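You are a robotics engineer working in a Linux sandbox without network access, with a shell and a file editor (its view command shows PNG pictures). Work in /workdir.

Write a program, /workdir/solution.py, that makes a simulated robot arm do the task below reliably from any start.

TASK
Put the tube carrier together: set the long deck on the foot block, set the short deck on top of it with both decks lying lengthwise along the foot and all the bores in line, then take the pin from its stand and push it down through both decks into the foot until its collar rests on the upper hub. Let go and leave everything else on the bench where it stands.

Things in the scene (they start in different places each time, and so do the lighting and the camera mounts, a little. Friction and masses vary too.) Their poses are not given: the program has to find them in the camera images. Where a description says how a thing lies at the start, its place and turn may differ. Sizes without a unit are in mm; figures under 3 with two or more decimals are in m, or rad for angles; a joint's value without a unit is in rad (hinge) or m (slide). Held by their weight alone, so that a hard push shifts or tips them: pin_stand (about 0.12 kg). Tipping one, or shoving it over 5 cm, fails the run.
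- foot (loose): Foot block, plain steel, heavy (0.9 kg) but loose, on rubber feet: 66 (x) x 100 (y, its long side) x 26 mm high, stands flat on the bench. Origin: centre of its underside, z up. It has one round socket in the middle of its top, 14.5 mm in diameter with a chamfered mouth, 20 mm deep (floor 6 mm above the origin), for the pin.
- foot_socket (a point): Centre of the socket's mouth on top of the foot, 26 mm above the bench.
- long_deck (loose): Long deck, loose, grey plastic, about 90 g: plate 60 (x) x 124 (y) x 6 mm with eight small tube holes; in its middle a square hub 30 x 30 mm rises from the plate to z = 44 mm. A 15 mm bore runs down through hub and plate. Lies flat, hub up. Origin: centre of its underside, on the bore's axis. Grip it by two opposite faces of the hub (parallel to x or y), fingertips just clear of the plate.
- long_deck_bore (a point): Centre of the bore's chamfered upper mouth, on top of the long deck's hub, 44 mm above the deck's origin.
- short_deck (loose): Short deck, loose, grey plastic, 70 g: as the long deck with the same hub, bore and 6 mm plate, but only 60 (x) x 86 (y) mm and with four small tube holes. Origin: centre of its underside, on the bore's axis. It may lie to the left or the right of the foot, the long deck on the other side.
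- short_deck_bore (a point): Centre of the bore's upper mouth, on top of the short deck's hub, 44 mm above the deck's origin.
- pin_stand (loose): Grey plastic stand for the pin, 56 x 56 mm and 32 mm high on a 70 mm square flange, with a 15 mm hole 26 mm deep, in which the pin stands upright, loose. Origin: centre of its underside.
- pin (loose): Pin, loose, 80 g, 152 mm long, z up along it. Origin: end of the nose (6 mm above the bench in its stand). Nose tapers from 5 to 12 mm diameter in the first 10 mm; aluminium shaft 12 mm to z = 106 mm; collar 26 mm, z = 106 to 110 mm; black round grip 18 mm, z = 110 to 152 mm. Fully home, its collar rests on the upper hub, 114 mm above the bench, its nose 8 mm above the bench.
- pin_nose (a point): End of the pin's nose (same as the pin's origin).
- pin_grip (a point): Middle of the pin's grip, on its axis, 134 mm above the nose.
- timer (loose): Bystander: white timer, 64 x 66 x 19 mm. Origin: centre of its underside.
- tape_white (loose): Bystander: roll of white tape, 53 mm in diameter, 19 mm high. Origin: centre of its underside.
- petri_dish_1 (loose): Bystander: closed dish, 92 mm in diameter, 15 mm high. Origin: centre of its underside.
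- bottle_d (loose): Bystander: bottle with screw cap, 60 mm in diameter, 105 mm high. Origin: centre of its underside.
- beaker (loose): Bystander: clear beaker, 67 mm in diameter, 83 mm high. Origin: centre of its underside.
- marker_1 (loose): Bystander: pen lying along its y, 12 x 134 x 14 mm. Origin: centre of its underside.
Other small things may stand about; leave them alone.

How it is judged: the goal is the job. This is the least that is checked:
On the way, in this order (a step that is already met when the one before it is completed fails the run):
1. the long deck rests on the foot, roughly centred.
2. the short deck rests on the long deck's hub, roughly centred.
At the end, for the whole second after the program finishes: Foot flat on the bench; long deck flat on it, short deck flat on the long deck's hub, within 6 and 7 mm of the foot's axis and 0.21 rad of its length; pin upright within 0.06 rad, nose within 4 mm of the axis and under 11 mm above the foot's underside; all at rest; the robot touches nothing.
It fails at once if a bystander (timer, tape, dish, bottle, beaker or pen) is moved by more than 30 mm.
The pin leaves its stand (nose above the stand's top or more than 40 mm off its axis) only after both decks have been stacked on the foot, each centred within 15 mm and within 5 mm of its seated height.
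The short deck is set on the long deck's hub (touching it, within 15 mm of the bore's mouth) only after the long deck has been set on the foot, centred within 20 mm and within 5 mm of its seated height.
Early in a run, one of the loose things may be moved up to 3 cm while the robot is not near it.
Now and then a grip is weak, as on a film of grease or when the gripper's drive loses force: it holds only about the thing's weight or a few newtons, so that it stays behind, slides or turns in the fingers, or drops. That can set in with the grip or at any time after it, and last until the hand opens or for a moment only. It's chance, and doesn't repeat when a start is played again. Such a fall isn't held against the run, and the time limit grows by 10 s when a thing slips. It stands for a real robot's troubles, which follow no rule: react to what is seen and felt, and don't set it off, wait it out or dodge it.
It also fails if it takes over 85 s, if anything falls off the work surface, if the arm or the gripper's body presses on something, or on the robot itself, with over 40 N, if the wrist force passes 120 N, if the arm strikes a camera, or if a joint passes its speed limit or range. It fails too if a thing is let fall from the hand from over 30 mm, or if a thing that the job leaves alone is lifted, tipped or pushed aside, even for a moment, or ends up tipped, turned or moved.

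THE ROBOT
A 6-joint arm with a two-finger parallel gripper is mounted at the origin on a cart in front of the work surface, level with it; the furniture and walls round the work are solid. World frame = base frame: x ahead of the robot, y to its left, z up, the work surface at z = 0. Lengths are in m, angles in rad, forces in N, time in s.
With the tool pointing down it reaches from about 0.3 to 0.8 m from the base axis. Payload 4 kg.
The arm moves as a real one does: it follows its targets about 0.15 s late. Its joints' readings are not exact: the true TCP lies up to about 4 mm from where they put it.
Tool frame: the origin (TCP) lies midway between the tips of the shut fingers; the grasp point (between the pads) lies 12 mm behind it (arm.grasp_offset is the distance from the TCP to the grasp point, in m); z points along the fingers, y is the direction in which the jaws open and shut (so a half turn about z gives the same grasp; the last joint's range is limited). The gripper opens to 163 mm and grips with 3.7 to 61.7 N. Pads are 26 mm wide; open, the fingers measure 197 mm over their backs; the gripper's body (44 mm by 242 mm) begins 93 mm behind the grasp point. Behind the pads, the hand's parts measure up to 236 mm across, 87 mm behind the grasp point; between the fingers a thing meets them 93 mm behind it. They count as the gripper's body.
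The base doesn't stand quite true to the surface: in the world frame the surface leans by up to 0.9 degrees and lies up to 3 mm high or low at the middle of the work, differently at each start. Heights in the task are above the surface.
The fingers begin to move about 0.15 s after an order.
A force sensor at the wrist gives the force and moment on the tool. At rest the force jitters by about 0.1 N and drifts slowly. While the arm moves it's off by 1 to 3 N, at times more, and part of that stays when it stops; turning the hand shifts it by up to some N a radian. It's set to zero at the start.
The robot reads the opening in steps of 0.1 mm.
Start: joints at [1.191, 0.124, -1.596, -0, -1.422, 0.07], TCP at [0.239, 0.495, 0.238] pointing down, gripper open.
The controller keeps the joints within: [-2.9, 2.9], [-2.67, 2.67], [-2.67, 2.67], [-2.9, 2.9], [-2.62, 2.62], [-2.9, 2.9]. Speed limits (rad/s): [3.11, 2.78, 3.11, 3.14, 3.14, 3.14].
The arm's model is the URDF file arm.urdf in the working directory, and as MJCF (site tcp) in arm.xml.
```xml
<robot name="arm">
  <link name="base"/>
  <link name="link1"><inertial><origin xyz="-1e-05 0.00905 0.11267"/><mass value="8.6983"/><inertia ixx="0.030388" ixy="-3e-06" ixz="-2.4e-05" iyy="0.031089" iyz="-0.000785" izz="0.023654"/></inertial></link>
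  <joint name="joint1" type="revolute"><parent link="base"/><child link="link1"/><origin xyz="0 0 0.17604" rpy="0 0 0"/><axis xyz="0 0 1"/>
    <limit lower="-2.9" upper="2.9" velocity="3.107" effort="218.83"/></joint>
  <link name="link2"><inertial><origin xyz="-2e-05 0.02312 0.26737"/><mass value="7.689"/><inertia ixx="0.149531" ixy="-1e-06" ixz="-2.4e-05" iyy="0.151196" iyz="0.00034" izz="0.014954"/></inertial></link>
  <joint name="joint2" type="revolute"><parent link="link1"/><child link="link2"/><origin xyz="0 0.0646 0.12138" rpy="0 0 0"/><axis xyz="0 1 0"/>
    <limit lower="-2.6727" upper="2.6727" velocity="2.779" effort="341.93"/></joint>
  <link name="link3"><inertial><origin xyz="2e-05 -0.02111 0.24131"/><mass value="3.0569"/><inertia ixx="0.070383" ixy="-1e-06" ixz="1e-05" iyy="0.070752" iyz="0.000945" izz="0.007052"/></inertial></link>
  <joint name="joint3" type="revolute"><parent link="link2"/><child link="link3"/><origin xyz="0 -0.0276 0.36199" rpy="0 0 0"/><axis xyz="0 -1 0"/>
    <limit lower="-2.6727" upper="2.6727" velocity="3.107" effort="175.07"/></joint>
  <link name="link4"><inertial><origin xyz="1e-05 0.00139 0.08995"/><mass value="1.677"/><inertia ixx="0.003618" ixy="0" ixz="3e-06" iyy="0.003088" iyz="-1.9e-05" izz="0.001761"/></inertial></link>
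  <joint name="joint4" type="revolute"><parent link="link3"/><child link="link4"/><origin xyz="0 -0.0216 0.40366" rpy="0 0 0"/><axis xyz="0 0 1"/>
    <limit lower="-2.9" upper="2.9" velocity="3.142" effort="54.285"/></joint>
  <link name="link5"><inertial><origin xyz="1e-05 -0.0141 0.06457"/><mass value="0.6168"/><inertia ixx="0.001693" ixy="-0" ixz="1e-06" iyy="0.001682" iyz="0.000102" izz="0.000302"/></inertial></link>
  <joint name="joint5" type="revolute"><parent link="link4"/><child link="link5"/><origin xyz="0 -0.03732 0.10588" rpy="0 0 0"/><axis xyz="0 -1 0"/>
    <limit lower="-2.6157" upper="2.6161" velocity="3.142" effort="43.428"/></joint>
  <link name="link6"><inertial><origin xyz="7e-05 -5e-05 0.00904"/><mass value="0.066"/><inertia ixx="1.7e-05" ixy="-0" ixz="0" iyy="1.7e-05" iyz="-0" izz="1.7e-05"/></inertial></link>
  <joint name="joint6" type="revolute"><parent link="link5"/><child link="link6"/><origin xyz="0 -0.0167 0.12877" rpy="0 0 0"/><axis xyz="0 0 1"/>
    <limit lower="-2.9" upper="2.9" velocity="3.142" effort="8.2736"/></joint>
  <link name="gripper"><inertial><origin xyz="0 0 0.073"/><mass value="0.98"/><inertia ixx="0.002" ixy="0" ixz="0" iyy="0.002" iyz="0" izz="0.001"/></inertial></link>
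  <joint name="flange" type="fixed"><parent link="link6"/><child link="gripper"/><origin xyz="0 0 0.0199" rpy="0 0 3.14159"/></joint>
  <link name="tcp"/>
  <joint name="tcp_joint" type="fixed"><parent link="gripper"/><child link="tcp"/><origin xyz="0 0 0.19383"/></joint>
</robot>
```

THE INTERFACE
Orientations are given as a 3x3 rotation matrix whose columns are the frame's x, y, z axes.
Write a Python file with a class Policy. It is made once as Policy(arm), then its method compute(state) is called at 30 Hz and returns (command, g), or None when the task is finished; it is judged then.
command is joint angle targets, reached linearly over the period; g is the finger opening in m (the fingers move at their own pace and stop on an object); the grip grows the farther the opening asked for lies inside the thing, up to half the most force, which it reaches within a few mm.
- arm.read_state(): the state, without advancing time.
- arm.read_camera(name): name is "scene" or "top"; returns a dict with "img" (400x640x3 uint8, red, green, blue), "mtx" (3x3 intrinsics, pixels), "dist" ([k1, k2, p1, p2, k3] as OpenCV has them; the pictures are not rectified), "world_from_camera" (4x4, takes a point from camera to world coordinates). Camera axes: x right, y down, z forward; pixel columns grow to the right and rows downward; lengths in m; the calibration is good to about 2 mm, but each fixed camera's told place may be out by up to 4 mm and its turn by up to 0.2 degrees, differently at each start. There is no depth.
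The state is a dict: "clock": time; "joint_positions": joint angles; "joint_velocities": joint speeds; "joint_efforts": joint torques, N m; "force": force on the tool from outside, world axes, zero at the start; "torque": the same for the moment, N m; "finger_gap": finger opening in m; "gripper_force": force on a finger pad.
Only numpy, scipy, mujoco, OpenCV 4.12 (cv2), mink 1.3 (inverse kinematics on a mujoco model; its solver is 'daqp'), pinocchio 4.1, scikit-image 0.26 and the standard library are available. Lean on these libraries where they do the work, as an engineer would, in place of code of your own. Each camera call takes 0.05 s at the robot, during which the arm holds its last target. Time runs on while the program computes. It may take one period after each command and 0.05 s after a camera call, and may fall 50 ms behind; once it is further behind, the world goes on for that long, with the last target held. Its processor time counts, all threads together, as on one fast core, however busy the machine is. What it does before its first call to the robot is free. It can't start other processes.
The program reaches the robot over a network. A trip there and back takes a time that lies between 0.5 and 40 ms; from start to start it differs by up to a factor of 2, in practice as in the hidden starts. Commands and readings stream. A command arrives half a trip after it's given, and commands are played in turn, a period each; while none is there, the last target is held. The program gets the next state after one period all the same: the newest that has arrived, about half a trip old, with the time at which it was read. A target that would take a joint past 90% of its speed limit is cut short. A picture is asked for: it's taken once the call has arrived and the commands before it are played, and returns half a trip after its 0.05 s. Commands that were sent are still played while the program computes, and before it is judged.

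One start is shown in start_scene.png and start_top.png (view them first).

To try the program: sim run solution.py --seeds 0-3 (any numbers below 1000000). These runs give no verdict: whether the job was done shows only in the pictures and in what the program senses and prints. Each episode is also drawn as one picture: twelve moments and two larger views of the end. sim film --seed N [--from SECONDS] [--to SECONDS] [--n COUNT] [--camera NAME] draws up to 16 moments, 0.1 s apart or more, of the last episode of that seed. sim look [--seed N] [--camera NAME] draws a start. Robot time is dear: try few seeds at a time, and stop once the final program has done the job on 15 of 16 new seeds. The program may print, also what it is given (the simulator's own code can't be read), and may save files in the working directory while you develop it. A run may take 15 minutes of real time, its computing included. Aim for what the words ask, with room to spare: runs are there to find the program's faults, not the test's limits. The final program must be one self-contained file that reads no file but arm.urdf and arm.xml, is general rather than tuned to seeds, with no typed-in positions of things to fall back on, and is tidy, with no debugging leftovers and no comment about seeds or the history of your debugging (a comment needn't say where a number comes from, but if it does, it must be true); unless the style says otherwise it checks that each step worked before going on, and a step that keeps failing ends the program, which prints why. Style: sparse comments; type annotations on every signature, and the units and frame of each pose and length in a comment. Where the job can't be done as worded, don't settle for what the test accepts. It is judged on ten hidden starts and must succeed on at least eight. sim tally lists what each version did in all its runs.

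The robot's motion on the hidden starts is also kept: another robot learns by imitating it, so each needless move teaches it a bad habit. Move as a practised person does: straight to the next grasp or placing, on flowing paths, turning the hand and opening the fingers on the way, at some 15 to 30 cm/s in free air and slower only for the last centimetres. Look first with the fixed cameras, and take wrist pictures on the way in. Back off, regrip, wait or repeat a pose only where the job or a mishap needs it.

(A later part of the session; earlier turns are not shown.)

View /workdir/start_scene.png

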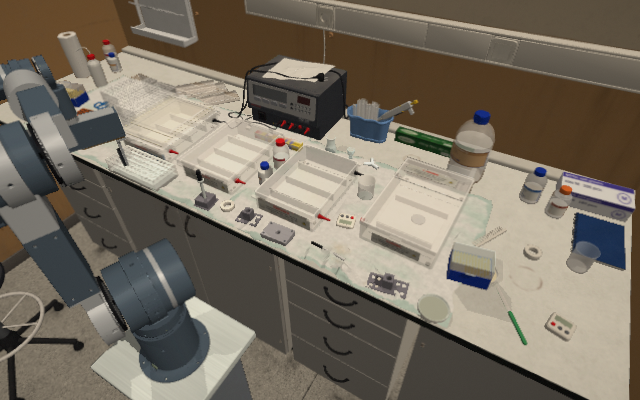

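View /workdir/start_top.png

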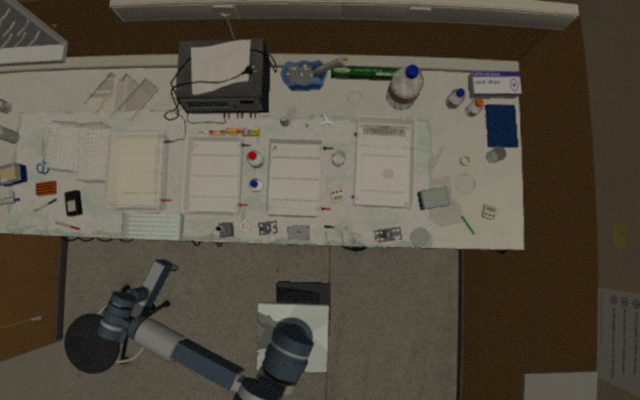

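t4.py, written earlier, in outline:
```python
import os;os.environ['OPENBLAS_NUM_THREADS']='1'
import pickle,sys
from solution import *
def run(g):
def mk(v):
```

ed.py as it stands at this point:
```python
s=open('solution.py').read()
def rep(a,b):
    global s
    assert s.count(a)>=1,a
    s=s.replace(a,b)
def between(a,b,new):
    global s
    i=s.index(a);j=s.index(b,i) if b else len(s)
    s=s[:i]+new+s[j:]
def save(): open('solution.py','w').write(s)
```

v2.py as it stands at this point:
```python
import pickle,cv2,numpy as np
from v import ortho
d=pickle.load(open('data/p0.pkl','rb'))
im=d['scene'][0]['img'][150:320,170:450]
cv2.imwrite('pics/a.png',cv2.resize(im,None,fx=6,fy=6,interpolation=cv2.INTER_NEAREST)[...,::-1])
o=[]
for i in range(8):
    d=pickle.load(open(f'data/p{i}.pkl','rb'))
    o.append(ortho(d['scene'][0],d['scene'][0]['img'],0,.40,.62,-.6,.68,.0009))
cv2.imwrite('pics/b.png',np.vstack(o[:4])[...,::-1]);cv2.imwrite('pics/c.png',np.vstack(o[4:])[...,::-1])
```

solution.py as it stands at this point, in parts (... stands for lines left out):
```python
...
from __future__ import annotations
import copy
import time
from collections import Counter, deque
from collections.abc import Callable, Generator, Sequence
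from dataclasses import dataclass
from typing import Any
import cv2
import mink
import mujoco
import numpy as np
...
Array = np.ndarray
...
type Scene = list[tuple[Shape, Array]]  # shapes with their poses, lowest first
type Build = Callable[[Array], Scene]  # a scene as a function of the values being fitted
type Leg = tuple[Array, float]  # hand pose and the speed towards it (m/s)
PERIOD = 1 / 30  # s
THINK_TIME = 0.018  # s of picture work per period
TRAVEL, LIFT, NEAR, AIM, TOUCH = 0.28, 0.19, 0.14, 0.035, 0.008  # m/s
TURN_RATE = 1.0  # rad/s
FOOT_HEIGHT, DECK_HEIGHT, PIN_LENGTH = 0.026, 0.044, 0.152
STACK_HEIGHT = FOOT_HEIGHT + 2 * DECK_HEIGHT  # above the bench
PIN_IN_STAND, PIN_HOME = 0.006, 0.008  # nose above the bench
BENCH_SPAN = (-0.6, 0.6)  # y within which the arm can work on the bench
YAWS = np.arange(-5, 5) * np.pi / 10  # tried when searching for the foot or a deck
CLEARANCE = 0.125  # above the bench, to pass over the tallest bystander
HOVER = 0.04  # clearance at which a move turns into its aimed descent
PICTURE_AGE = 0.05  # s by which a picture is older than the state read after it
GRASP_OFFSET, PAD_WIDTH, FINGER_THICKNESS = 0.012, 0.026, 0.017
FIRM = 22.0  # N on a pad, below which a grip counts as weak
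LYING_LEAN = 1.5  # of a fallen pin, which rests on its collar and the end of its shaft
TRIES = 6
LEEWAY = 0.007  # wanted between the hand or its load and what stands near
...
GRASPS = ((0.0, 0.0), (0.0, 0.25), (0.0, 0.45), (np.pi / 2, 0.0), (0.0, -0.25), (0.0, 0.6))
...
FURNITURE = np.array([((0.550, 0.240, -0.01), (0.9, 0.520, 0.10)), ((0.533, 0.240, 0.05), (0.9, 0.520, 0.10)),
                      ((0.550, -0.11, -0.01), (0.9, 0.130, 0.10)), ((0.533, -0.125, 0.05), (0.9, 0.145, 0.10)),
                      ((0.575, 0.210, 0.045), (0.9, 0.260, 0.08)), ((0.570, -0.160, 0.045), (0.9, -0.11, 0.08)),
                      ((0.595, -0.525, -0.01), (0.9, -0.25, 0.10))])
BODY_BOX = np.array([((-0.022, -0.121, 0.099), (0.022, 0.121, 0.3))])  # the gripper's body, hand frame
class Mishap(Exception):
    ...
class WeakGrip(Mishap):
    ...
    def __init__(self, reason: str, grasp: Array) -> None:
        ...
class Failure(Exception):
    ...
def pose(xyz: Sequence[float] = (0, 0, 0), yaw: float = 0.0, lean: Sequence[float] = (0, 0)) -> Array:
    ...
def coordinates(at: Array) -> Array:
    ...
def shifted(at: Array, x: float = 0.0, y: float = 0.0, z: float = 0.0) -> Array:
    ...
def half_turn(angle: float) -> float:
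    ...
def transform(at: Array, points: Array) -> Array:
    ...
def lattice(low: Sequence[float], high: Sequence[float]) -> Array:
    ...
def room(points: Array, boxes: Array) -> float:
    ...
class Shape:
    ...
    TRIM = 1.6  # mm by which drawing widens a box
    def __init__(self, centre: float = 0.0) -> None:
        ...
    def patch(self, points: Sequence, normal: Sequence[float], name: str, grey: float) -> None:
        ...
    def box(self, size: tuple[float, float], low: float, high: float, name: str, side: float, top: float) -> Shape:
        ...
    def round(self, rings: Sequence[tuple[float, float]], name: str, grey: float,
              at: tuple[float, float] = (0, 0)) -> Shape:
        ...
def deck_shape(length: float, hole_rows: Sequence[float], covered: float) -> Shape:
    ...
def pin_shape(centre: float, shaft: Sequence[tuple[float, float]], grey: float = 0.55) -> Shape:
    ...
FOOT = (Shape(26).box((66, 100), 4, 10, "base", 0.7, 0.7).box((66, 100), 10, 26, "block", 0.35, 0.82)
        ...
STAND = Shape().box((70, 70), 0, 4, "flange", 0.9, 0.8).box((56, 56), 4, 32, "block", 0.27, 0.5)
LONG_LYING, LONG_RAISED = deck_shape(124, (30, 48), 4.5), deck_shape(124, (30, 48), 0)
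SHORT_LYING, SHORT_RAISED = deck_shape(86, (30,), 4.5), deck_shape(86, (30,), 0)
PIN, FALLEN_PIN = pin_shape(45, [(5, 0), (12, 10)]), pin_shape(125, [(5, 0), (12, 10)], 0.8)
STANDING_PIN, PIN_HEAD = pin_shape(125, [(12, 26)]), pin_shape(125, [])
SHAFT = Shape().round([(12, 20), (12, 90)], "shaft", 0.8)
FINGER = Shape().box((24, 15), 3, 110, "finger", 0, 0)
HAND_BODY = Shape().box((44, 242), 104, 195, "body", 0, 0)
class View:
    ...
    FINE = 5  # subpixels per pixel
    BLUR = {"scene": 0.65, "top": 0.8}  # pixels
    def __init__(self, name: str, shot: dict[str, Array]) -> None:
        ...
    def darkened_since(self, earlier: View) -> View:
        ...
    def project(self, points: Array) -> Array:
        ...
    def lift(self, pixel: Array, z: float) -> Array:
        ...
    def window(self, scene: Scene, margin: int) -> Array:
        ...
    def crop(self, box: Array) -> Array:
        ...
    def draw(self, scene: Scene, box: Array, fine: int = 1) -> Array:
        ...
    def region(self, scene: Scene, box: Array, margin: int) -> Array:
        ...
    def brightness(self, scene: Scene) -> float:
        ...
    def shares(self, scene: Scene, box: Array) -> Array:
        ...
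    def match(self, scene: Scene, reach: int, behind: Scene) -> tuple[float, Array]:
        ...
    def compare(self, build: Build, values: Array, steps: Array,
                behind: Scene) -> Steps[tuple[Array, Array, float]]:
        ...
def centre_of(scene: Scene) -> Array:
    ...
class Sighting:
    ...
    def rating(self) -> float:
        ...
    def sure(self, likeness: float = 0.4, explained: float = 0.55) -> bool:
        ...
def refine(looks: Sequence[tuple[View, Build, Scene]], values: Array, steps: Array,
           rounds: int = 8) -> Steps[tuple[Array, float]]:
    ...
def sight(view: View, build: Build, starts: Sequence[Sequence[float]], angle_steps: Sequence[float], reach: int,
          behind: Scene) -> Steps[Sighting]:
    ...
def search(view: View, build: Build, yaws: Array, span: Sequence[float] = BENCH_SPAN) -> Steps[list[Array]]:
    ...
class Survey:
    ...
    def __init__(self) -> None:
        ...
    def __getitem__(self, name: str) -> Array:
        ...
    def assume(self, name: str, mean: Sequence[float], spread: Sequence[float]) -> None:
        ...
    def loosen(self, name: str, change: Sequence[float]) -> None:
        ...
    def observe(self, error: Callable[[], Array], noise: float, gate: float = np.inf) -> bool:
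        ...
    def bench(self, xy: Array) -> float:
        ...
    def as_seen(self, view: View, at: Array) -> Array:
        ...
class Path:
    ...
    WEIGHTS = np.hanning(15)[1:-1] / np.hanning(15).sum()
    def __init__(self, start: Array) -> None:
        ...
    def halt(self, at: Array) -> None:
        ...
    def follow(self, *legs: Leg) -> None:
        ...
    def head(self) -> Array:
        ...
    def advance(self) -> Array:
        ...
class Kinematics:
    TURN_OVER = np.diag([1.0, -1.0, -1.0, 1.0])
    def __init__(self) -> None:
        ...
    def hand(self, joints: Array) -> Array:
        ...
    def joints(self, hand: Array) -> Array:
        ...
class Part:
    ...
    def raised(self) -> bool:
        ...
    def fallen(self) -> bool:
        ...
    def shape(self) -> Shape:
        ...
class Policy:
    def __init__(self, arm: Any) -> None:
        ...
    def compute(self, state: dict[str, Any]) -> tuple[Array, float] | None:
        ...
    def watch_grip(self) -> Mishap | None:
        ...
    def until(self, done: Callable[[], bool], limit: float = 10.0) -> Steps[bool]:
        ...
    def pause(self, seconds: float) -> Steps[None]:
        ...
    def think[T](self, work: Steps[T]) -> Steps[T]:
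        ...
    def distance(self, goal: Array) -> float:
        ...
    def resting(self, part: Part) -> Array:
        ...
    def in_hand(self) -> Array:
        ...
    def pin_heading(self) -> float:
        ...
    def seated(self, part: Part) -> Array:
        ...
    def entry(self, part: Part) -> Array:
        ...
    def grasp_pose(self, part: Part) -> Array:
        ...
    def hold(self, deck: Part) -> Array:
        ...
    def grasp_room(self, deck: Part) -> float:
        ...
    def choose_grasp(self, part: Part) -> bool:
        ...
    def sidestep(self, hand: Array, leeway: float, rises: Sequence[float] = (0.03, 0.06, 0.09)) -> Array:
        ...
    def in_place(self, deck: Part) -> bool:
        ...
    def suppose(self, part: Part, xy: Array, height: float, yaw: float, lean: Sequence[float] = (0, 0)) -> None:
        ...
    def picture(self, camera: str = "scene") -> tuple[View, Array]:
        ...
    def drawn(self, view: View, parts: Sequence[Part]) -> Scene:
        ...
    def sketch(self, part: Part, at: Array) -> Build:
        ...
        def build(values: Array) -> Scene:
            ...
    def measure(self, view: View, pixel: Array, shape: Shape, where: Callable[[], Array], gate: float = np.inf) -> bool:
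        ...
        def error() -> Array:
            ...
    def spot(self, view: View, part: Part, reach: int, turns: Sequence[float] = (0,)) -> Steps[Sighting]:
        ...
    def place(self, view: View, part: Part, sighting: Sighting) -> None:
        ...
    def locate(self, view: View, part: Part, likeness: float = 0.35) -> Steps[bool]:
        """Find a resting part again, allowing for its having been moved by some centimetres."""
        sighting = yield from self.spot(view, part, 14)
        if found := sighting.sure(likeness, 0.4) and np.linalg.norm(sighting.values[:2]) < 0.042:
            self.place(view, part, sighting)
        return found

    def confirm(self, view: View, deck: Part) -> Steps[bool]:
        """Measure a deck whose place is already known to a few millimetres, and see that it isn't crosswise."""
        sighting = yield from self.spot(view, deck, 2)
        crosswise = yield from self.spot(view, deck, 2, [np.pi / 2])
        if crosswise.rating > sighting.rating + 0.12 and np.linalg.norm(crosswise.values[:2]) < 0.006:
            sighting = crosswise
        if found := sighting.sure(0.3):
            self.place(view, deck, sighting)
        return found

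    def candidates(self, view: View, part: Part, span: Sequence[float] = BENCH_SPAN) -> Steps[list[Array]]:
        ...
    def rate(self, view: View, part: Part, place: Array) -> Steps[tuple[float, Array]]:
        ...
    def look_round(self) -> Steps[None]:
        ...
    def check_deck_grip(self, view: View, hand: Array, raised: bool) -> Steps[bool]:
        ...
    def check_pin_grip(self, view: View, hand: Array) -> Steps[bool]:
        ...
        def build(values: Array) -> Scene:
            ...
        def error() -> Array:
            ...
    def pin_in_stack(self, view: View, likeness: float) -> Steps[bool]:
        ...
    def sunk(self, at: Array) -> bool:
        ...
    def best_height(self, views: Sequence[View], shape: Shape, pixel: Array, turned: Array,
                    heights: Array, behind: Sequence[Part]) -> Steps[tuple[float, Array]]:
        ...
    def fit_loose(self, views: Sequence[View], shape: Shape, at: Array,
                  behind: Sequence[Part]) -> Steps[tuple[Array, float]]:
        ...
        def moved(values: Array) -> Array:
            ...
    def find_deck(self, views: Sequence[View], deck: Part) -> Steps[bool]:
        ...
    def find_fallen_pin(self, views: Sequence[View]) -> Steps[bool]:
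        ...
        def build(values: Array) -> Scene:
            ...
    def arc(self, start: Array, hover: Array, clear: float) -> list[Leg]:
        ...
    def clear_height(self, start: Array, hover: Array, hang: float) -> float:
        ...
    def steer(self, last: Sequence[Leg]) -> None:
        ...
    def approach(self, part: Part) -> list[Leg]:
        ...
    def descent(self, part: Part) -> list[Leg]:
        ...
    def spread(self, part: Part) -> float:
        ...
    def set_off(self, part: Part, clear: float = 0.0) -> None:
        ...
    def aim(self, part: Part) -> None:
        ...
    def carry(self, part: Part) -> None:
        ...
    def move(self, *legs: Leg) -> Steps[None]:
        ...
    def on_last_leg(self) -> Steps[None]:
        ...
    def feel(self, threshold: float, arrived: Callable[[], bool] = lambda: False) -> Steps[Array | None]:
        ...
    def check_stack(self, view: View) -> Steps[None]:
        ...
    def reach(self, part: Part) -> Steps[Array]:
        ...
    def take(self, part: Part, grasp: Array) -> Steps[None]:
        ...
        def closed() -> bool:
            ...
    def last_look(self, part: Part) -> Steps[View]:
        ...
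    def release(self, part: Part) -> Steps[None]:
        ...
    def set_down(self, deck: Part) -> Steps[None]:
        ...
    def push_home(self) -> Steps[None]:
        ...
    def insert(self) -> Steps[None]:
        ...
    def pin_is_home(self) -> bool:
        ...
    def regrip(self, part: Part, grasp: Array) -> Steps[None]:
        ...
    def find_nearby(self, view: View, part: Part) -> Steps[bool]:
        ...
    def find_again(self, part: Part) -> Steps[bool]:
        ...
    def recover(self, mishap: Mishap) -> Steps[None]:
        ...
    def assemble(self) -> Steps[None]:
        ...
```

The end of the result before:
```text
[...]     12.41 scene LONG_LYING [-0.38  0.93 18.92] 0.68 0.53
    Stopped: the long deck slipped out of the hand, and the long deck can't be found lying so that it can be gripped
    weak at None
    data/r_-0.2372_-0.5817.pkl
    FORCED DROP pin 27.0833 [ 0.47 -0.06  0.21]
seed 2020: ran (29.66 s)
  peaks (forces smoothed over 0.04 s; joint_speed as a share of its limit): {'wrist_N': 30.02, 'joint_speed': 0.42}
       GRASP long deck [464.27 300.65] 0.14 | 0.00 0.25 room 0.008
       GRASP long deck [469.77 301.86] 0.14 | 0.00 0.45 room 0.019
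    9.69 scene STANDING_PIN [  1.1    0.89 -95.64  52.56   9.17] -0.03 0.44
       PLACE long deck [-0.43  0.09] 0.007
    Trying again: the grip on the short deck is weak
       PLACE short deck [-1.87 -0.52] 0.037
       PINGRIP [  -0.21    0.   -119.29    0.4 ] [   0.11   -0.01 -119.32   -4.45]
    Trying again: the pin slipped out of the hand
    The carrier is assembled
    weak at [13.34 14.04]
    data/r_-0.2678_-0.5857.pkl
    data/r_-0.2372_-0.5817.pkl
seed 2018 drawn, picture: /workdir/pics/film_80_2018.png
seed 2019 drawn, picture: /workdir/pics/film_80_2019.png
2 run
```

```bash
cd /workdir && python - <<'E'
from t4 import *
o=[]
for f,c0 in (('data/r_-0.2664_-0.6110.pkl',(.47,0,.03)),('data/r_-0.2372_-0.5817.pkl',(.48,-.3,.02))):
    L=pickle.load(open(f,'rb'));row=[]
    for v in L['v'][-3:]:
        W=mk(v);c=W.project(np.array(c0)).astype(int)
        row.append(cv2.resize(W.image[c[1]-45:c[1]+45,c[0]-50:c[0]+50],None,fx=6,fy=6,interpolation=cv2.INTER_CUBIC))
    o.append(np.hstack(row))
cv2.imwrite('pics/a.png',np.vstack(o)[...,::-1])
E
sed -n '/seed 2018: ran/,/seed 2019: ran/p' out.txt | sed -n '/FORCED/,$p'
```

View /workdir/pics/a.png

```text
    FORCED DROP long deck 7.6333 [ 0.51 -0.37  0.1 ]
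    Trying again: the long deck slipped out of the hand
    8.86 scene LONG_LYING [-2.36 58.5   6.63] 0.94 0.90
    10.84 scene LONG_RAISED [-2.2  -1.94  1.12] 0.65 0.66
       LOOSE [ 513.04 -316.88    2.24 -348.27  -14.55   35.62] 0.842027401771495
    12.51 scene LONG_LYING [-0.73 -0.29  4.12] 0.94 0.90
    12.64 scene LONG_LYING [  -2.29    0.5  1611.02] 0.50 -0.08
       PLACE long deck [  53.59 -267.9 ] -0.178
       GRASP long deck [ 512.31 -317.16] -0.34 | 0.00 0.00 room 0.054
    14.60 scene LONG_LYING [ 0.09  0.12 -1.39] 0.94 0.90
    16.03 scene LONG_LYING [0.06 0.3 ] 0.92 0.85
          obs [0.08 0.05] -> [0.02 0.02] True
    16.10 scene FOOT [ 0.65 -0.2  -0.9 ] 0.65 0.88
    18.56 scene FOOT [ -1.44   0.33 -25.42] 0.41 0.67
    18.62 scene LONG_RAISED [0.42 0.77] 0.84 0.75
          obs [0.13 0.16] -> [0.02 0.03] True
          obs [-0.48] -> [-0.15] True
       GRASP short deck [484.11 239.25] -0.40 | 0.00 0.00 room 0.020
    20.06 scene SHORT_LYING [-0.1  -0.17  0.84] 0.94 0.89
    20.19 scene STANDING_PIN [ 0.11  0.34 -0.98 76.94 49.25] 0.78 0.81
       GRASP short deck [484.01 239.08] -0.39 | 0.00 0.00 room 0.020
    22.15 scene SHORT_LYING [-0.1   0.11  5.96] 0.94 0.90
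    22.18 scene LONG_RAISED [-0.03 -0.15  2.  ] 0.88 0.89
    22.35 scene LONG_RAISED [  -2.22    1.36 1807.15] 0.17 0.48
       PLACE long deck [0.42 0.41] 0.002
    23.55 scene SHORT_LYING [0.23 0.51] 0.94 0.84
          obs [0.07 0.08] -> [0.01 0.02] True
    FORCED DROP short deck 25.4167 [ 0.46 -0.02  0.14]
    25.77 scene SHORT_RAISED [-0.36 -2.6 ] 0.74 0.82
          obs [-1.24 -5.73] -> [-1.24 -5.73] False
    The short deck has slid down in the hand
          obs [-1.24 -5.73] -> [-0.21 -0.06] True
    Trying again: the short deck slipped out of the hand
    26.67 scene SHORT_LYING [68.08 38.39  5.62] 0.30 -0.17
    28.82 scene SHORT_RAISED [-32.92 -15.89 -52.21] 0.57 0.75
       LOOSE [ 520.81  240.54   36.33  -26.43 -255.36  138.05] 0.03392676227853808
    Stopped: the short deck slipped out of the hand, and the short deck can't be found lying so that it can be gripped
    weak at None
    END 30.6 bench [ 1.81 -1.28 -1.72]
    data/r_-0.2664_-0.6110.pkl
seed 2019: ran (13.81 s)
```

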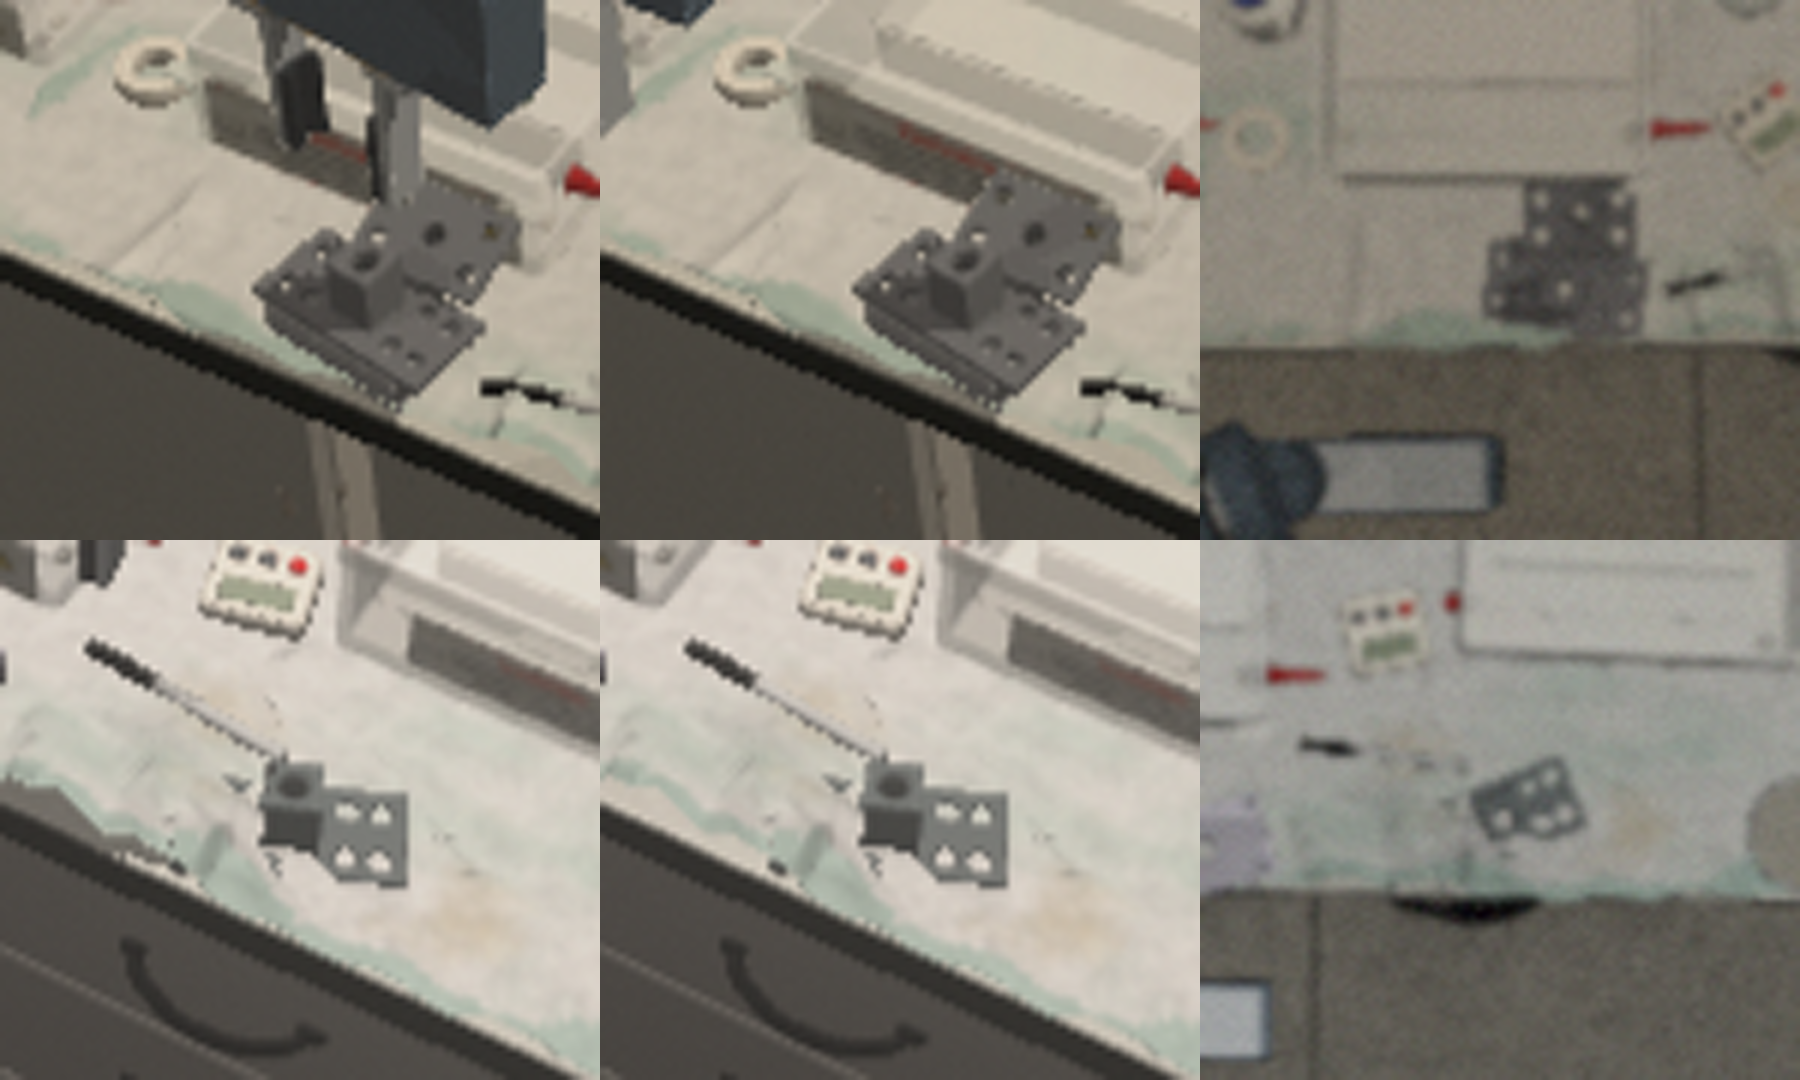

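```bash
cd /workdir && python - <<'E'
from ed import *
rep("        if found := sighting.sure(0.3):","        if found := sighting.sure(0.3, 0.55 if deck.raised else 0.4):")
rep('''        if found := sighting.sure(likeness, 0.4) and np.linalg.norm(sighting.values[:2]) < 0.042:
''','''        far = np.linalg.norm(sighting.values[:2]) > 0.042
        if found := sighting.sure(0.75 if far else likeness, 0.4):
''')
save()
E
awk 'length>120{print FILENAME": "FNR}' solution.py; sed -n 1,52p solution.py; sed -n '/    def grasp_pose/,/    def in_place/p;/    def set_off/,/    def move/p' solution.py; sim run solution.py --seeds 3000-3007
```

```text
"""Stacks the two decks of the tube carrier on the foot and pins them.

Lengths are in m, angles in rad and forces in N unless noted. Poses are 4x4 matrices in the base frame as the
joint readings give it. The hand's frame is the tool frame turned over: origin at the TCP, z up, jaws along y.
"""
from __future__ import annotations

import copy
import time
from collections import Counter, deque
from collections.abc import Callable, Generator, Sequence
from dataclasses import dataclass
from typing import Any

import cv2
import mink
import mujoco
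import numpy as np

cv2.setNumThreads(1)

Array = np.ndarray
type Steps[T] = Generator[None, None, T]
type Scene = list[tuple[Shape, Array]]  # shapes with their poses, lowest first
type Build = Callable[[Array], Scene]  # a scene as a function of the values being fitted
type Leg = tuple[Array, float]  # hand pose and the speed towards it (m/s)

PERIOD = 1 / 30  # s
THINK_TIME = 0.018  # s of picture work per period
TRAVEL, LIFT, NEAR, AIM, TOUCH = 0.28, 0.19, 0.14, 0.035, 0.008  # m/s
TURN_RATE = 1.0  # rad/s
FOOT_HEIGHT, DECK_HEIGHT, PIN_LENGTH = 0.026, 0.044, 0.152
STACK_HEIGHT = FOOT_HEIGHT + 2 * DECK_HEIGHT  # above the bench
PIN_IN_STAND, PIN_HOME = 0.006, 0.008  # nose above the bench
BENCH_SPAN = (-0.6, 0.6)  # y within which the arm can work on the bench
YAWS = np.arange(-5, 5) * np.pi / 10  # tried when searching for the foot or a deck
CLEARANCE = 0.125  # above the bench, to pass over the tallest bystander
HOVER = 0.04  # clearance at which a move turns into its aimed descent
PICTURE_AGE = 0.05  # s by which a picture is older than the state read after it
GRASP_OFFSET, PAD_WIDTH, FINGER_THICKNESS = 0.012, 0.026, 0.017
FIRM = 22.0  # N on a pad, below which a grip counts as weak
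LYING_LEAN = 1.5  # of a fallen pin, which rests on its collar and the end of its shaft
TRIES = 6
LEEWAY = 0.007  # wanted between the hand or its load and what stands near
# Ways to hold a deck, in order of preference: the hand's turn about the bore and its pitch towards the robot.
GRASPS = ((0.0, 0.0), (0.0, 0.25), (0.0, 0.45), (np.pi / 2, 0.0), (0.0, -0.25), (0.0, 0.6))
# The fixed tanks behind the work, with their overhanging rims and plugs: lowest and highest corner, base frame.
FURNITURE = np.array([((0.550, 0.240, -0.01), (0.9, 0.520, 0.10)), ((0.533, 0.240, 0.05), (0.9, 0.520, 0.10)),
                      ((0.550, -0.11, -0.01), (0.9, 0.130, 0.10)), ((0.533, -0.125, 0.05), (0.9, 0.145, 0.10)),
                      ((0.575, 0.210, 0.045), (0.9, 0.260, 0.08)), ((0.570, -0.160, 0.045), (0.9, -0.11, 0.08)),
                      ((0.595, -0.525, -0.01), (0.9, -0.25, 0.10))])
BODY_BOX = np.array([((-0.022, -0.121, 0.099), (0.022, 0.121, 0.3))])  # the gripper's body, hand frame
    def grasp_pose(self, part: Part) -> Array:
        """The hand's pose round a resting part."""
        at = self.resting(part)
        if part.fallen:
            across = pose((at @ (0, 0, 0.133, 1))[:3], part.yaw, (0, 0.15 * np.sign(part.lean[1])))
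            return across @ pose((0, 0, -0.006))
        if part is self.pin:
            return at @ pose((0, 0, part.grip), half_turn(self.pin_heading() - part.yaw))
        return at @ self.hold(part)

    def hold(self, deck: Part) -> Array:
        """The hand's pose in the deck's frame; a pitched hand grips higher, to keep its pads' corners off the plate."""
        middle = deck.grip + GRASP_OFFSET + PAD_WIDTH / 2 * abs(np.sin(deck.pitch))
        return pose((0, 0, middle), deck.turn, (0, -deck.pitch)) @ pose((0, 0, -GRASP_OFFSET))

    def grasp_room(self, deck: Part) -> float:
        """The least gap that the hand keeps from the furniture and the pin while taking and placing the deck."""
        side = self.spread(deck) / 2 + FINGER_THICKNESS
        fingers = lattice((-PAD_WIDTH / 2, -side, 0), (PAD_WIDTH / 2, side, 0.1))
        pin = transform(self.resting(self.pin), lattice((0, 0, 0.1), (0, 0, PIN_LENGTH)))
        hands = [self.grasp_pose(deck)]
        if self.foot.name in self.survey.slots:
            hands.append(shifted(self.resting(self.foot), z=deck.seat) @ self.hold(deck))
        return min(min(room(transform(hand, fingers), FURNITURE),
                       room(transform(np.linalg.inv(hand), pin), BODY_BOX) - self.pin.width / 2 - 0.002)
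                   for hand in hands)

    def choose_grasp(self, part: Part) -> bool:
        """Pick the plainest grasp that has room, or else the roomiest; tells whether that's a change."""
        if part is self.pin:
            return False
        before, merits = (part.turn, part.pitch), {}
        for rank, (turn, pitch) in enumerate(GRASPS):
            part.turn, part.pitch = grasp = turn if part.yaw < 0.6 else -turn, pitch
            merits[grasp] = min(self.grasp_room(part), part.leeway) - 0.0006 * rank
            if merits[grasp] > part.leeway - 0.0006 * (rank + 1):
                break
        part.turn, part.pitch = max(merits, key=merits.get)
        return (part.turn, part.pitch) != before

    def sidestep(self, hand: Array, leeway: float, rises: Sequence[float] = (0.03, 0.06, 0.09)) -> Array:
        """The least level shift (m) of this hand pose from which the held deck can rise clear of the furniture."""
        x, y, _ = np.abs(self.held.shape.points).max(0)
        rim = np.vstack([lattice((x, -y, 0), (x, y, 0))] + [lattice((-x, end, 0), (x, end, 0)) for end in (-y, y)])
        way = np.vstack([transform(hand @ pose((0, 0, rise)) @ self.in_hand(), rim) for rise in rises])
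        shifts = sorted(lattice((-0.12, -0.05, 0), (0, 0.05, 0)) / 2, key=lambda shift: shift @ shift)
        return next((shift for shift in shifts if room(way + shift, FURNITURE) > leeway), shifts[0])

    def in_place(self, deck: Part) -> bool:
    def set_off(self, part: Part, clear: float = 0.0) -> None:
        """Head for the part with the fingers ready, passing no lower than z = clear."""
        self.choose_grasp(part)
        start, last = self.path.head(), self.approach(part)
        pin = self.resting(self.pin)
        if part is self.long and np.linalg.norm((pin - last[0][0])[:2, 3]) < 0.2:  # the way in leads past the pin
            clear = max(clear, pin[2, 3] + PIN_LENGTH + 0.02)
        self.path.follow(*self.arc(start, last[0][0], max(clear, self.clear_height(start, last[0][0], 0.0))), *last)
        self.opening = self.spread(part)

    def aim(self, part: Part) -> None:
        """Adapt the way to a part, and the grasp, to the latest sightings."""
        self.choose_grasp(part)
        self.opening = self.spread(part)
        self.steer(self.approach(part))

    def carry(self, part: Part) -> None:
        """Lift the held part and head for the stack."""
        start, last = self.path.head(), self.descent(part)
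        hover, first = last[0][0], []
        away = (start - hover)[:2, 3]
        span = np.linalg.norm(away)
        if part.fallen:  # there's only room to turn it upright high up and near the stack
            back = -np.clip(away[0], 0.0, 0.04)  # out from under whatever overhangs the back of the work
            first = [(shifted(start, z=0.025), NEAR), (shifted(start, back, z=0.04), NEAR),
                     (shifted(start, back, z=0.16), NEAR)]
            start = shifted(start, *(away * (min(1.0, 0.12 / span) - 1)), hover[2, 3] - start[2, 3])
        elif part is self.short and not part.raised and span < 0.115:  # it lies under the long deck's end
            start = shifted(start, *(away / span * (0.125 - span)), 0.004)
            first = [(start, AIM)]
        elif part is not self.pin and self.sidestep(start, 0.0, [0]).any():  # it may be wedged under a tank
            start = shifted(self.hand, *self.sidestep(self.hand, 0.008, [0]))
            first = [(start, 2 * TOUCH)]
            self.survey.loosen("grip", (0.003, 0, 0, 0))
        if part is not self.pin and (aside := self.sidestep(start, 0.005)).any():
            first.append((start @ pose((0, 0, 0.02)), NEAR))
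            start = shifted(start @ pose((0, 0, 0.03)), *aside)
            first.append((start, NEAR))
        self.path.follow(*first, *self.arc(start, hover, self.clear_height(start, hover, part.grip)), *last)

    def move(self, *legs: Leg) -> Steps[None]:
seed 3000: ran (28.96 s)
  peaks (forces smoothed over 0.04 s; joint_speed as a share of its limit): {'wrist_N': 22.61, 'joint_speed': 0.26}
  printed:
    The carrier is assembled
seed 3001: ran (32.52 s)
  peaks (forces smoothed over 0.04 s; joint_speed as a share of its limit): {'wrist_N': 16.82, 'joint_speed': 0.26}
  printed:
    Trying again: the grip on the short deck is weak
    The carrier is assembled
seed 3002: ran (31.3 s)
  peaks (forces smoothed over 0.04 s; joint_speed as a share of its limit): {'wrist_N': 17.24, 'joint_speed': 0.37}
  printed:
    The carrier is assembled
seed 3003: ran (29.42 s)
  peaks (forces smoothed over 0.04 s; joint_speed as a share of its limit): {'wrist_N': 14.41, 'joint_speed': 0.37}
  printed:
    Trying again: the grip on the pin is weak
    The carrier is assembled
seed 3004: ran (30.17 s, 0.05 s of it while the program computed)
  peaks (forces smoothed over 0.04 s; joint_speed as a share of its limit): {'wrist_N': 17.3, 'joint_speed': 0.19}
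  printed:
    Trying again: the grip on the pin is weak
    The carrier is assembled
seed 3005: ran (29.95 s, 0.06 s of it while the program computed)
  peaks (forces smoothed over 0.04 s; joint_speed as a share of its limit): {'wrist_N': 15.21, 'joint_speed': 0.24}
  printed:
    The carrier is assembled
seed 3006: ran (30.39 s, 0.1 s of it while the program computed)
  peaks (forces smoothed over 0.04 s; joint_speed as a share of its limit): {'wrist_N': 20.79, 'joint_speed': 0.27}
  printed:
    Trying again: the grip on the short deck is weak
    The carrier is assembled
seed 3007: ran (29.33 s)
  peaks (forces smoothed over 0.04 s; joint_speed as a share of its limit): {'wrist_N': 15.61, 'joint_speed': 0.32}
  printed:
    The carrier is assembled
seed 3000 drawn, picture: /workdir/pics/film_89_3000.png
seed 3001 drawn, picture: /workdir/pics/film_89_3001.png
seed 3002 drawn, picture: /workdir/pics/film_89_3002.png
seed 3003 drawn, picture: /workdir/pics/film_89_3003.png
seed 3004 drawn, picture: /workdir/pics/film_89_3004.png
seed 3005 drawn, picture: /workdir/pics/film_89_3005.png
seed 3006 drawn, picture: /workdir/pics/film_89_3006.png
seed 3007 drawn, picture: /workdir/pics/film_89_3007.png
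8 run
```

```bash
cd /workdir && sim run solution.py --seeds 3008-3015
```

```text
seed 3008: ran (31.98 s)
  peaks (forces smoothed over 0.04 s; joint_speed as a share of its limit): {'wrist_N': 15.56, 'joint_speed': 0.24}
  printed:
    Trying again: the grip on the short deck is weak
    The carrier is assembled
seed 3009: ran (31.81 s, 0.05 s of it while the program computed)
  peaks (forces smoothed over 0.04 s; joint_speed as a share of its limit): {'wrist_N': 19.77, 'joint_speed': 0.23}
  printed:
    Trying again: the grip on the short deck is weak
    The carrier is assembled
seed 3010: ran (29.06 s, 0.1 s of it while the program computed)
  peaks (forces smoothed over 0.04 s; joint_speed as a share of its limit): {'wrist_N': 14.82, 'joint_speed': 0.21}
  printed:
    The carrier is assembled
seed 3011: ran (29.68 s, 0.05 s of it while the program computed)
  peaks (forces smoothed over 0.04 s; joint_speed as a share of its limit): {'wrist_N': 36.4, 'joint_speed': 0.23}
  printed:
    Trying again: the grip on the pin is weak
    The carrier is assembled
seed 3012: ran (30.79 s)
  peaks (forces smoothed over 0.04 s; joint_speed as a share of its limit): {'wrist_N': 18.82, 'joint_speed': 0.41}
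  printed:
    The carrier is assembled
seed 3013: ran (31.29 s, 0.06 s of it while the program computed)
  peaks (forces smoothed over 0.04 s; joint_speed as a share of its limit): {'wrist_N': 21.41, 'joint_speed': 0.25}
  printed:
    The carrier is assembled
seed 3014: ran (12.38 s)
  peaks (forces smoothed over 0.04 s; joint_speed as a share of its limit): {'wrist_N': 2.2, 'joint_speed': 0.23}
  printed:
    Trying again: the foot isn't where it was
    Stopped: the foot can't be found
seed 3015: ran (31.63 s)
  peaks (forces smoothed over 0.04 s; joint_speed as a share of its limit): {'wrist_N': 16.91, 'joint_speed': 0.49}
  printed:
    The carrier is assembled
seed 3008 drawn, picture: /workdir/pics/film_97_3008.png
seed 3009 drawn, picture: /workdir/pics/film_97_3009.png
seed 3010 drawn, picture: /workdir/pics/film_97_3010.png
seed 3011 drawn, picture: /workdir/pics/film_97_3011.png
seed 3012 drawn, picture: /workdir/pics/film_97_3012.png
seed 3013 drawn, picture: /workdir/pics/film_97_3013.png
seed 3014 drawn, picture: /workdir/pics/film_97_3014.png
seed 3015 drawn, picture: /workdir/pics/film_97_3015.png
8 run
```

```bash
cd /workdir && python - <<'E'
import cv2,numpy as np,glob
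t=[]
for s in range(3000,3016):
    a=cv2.imread(glob.glob(f'pics/film_*_{s}.png')[0])[675+170:675+350,600+130:600+400]
    a=cv2.resize(a,None,fx=1.8,fy=1.8,interpolation=cv2.INTER_CUBIC);cv2.putText(a,str(s),(5,22),0,.7,(0,255,255),2);t.append(a)
cv2.imwrite('pics/a.png',np.vstack([np.hstack(t[i:i+4]) for i in range(0,16,4)]))
E
sim tally | tail -4
```

View /workdir/pics/a.png

View /workdir/pics/film_97_3014.png

```text
version 17, dev.py: 7 runs, on seeds 2011-2017; peak wrist force 30 N, highest fall 0 mm, largest shift of a thing to be left alone 5 mm
version 18, dev.py: 2 runs, on seeds 2018-2019; peak wrist force 20 N, highest fall 88 mm, largest shift of a thing to be left alone 3 mm
version 19, dev.py: 1 runs, on seeds 2020; peak wrist force 30 N, highest fall 41 mm, largest shift of a thing to be left alone 3 mm
version 20, solution.py as it stands: 16 runs, on seeds 3000-3015; peak wrist force 36 N, highest fall 0 mm, largest shift of a thing to be left alone 4 mm
```

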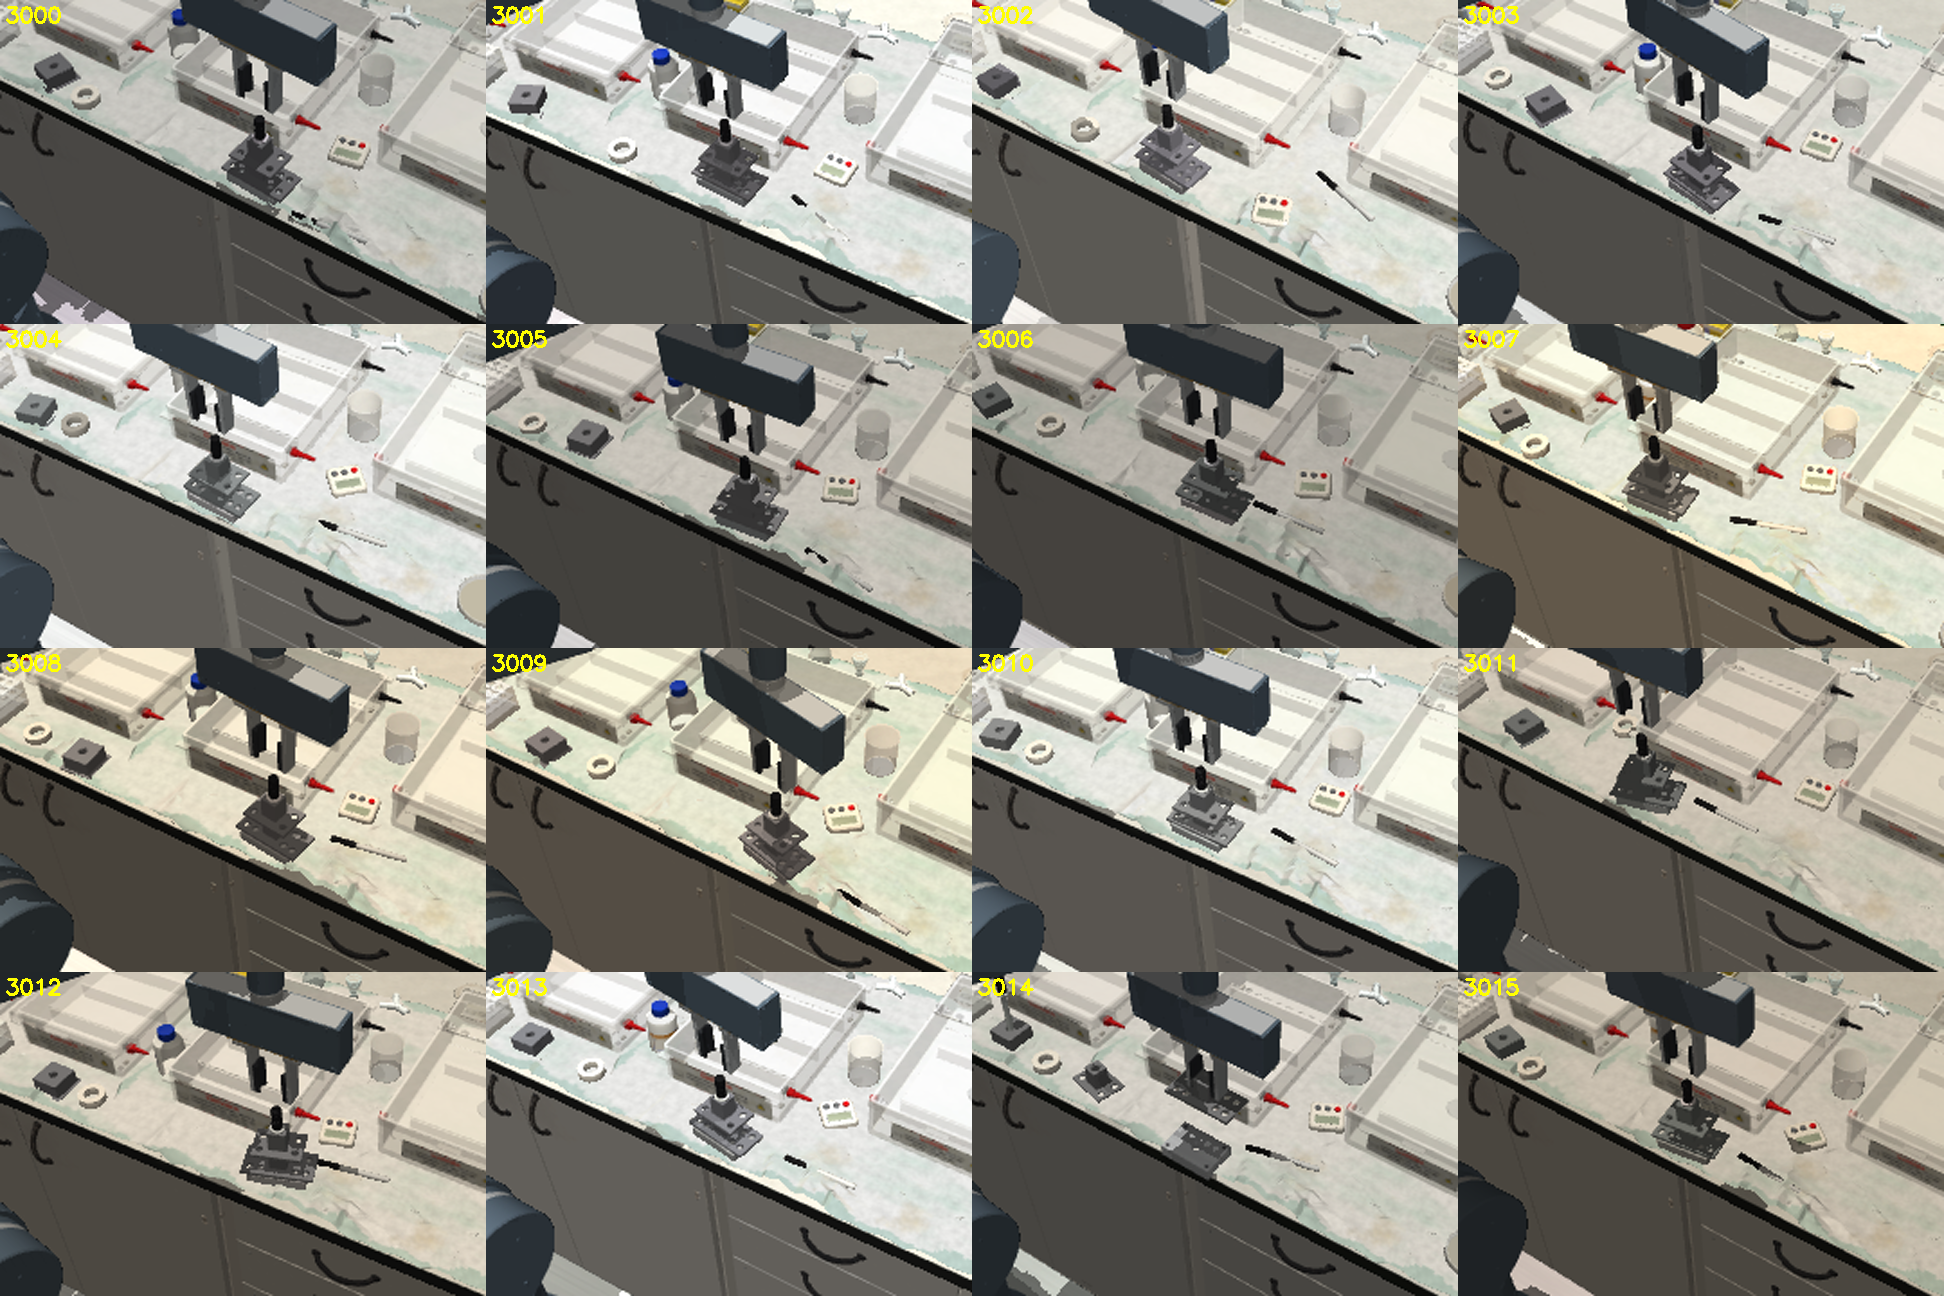

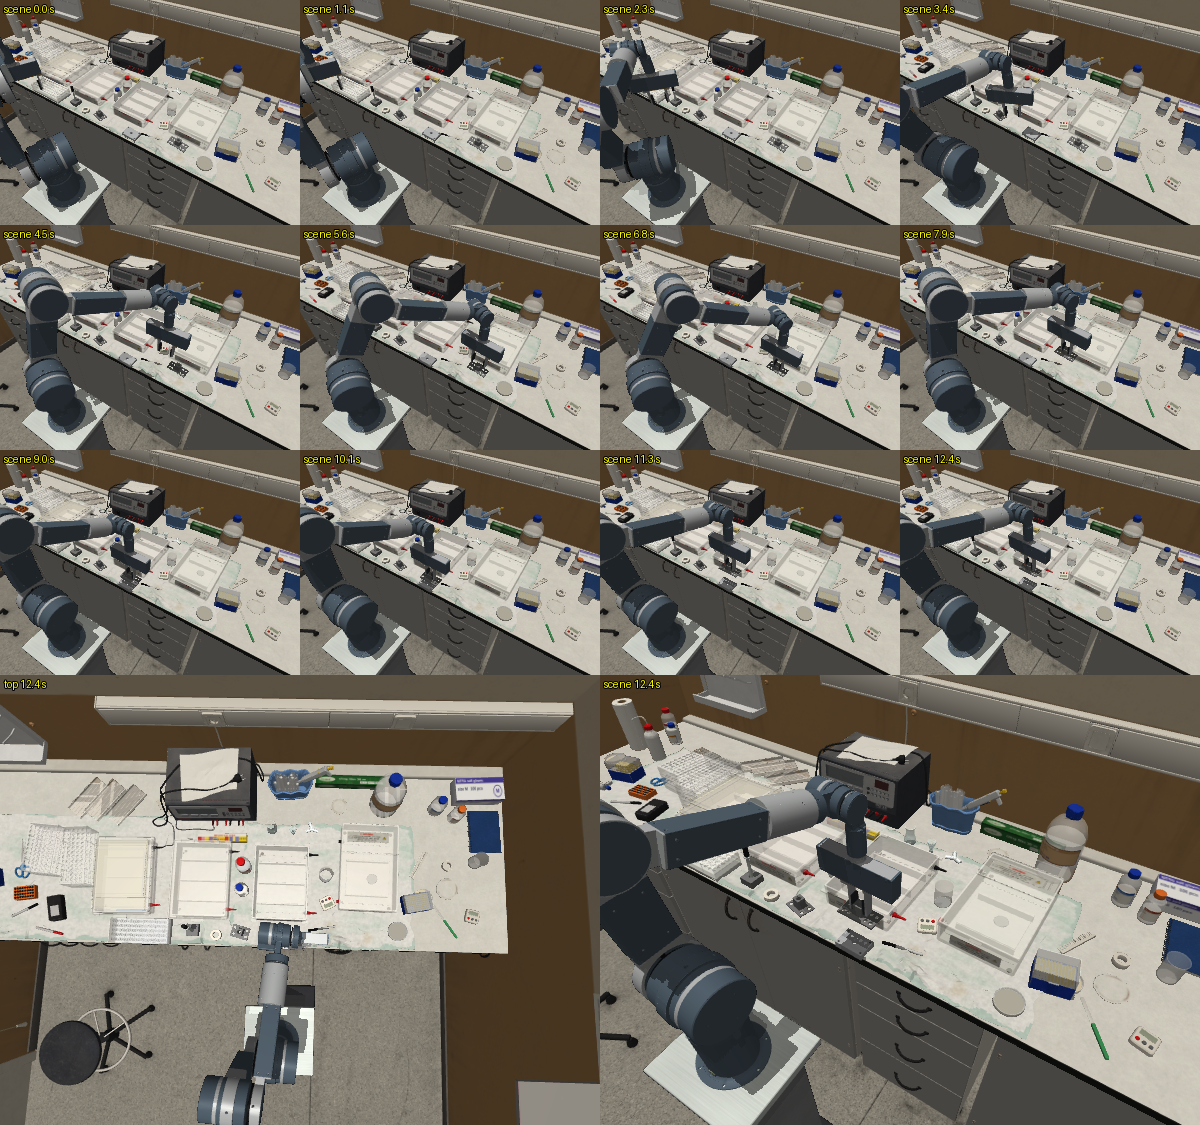

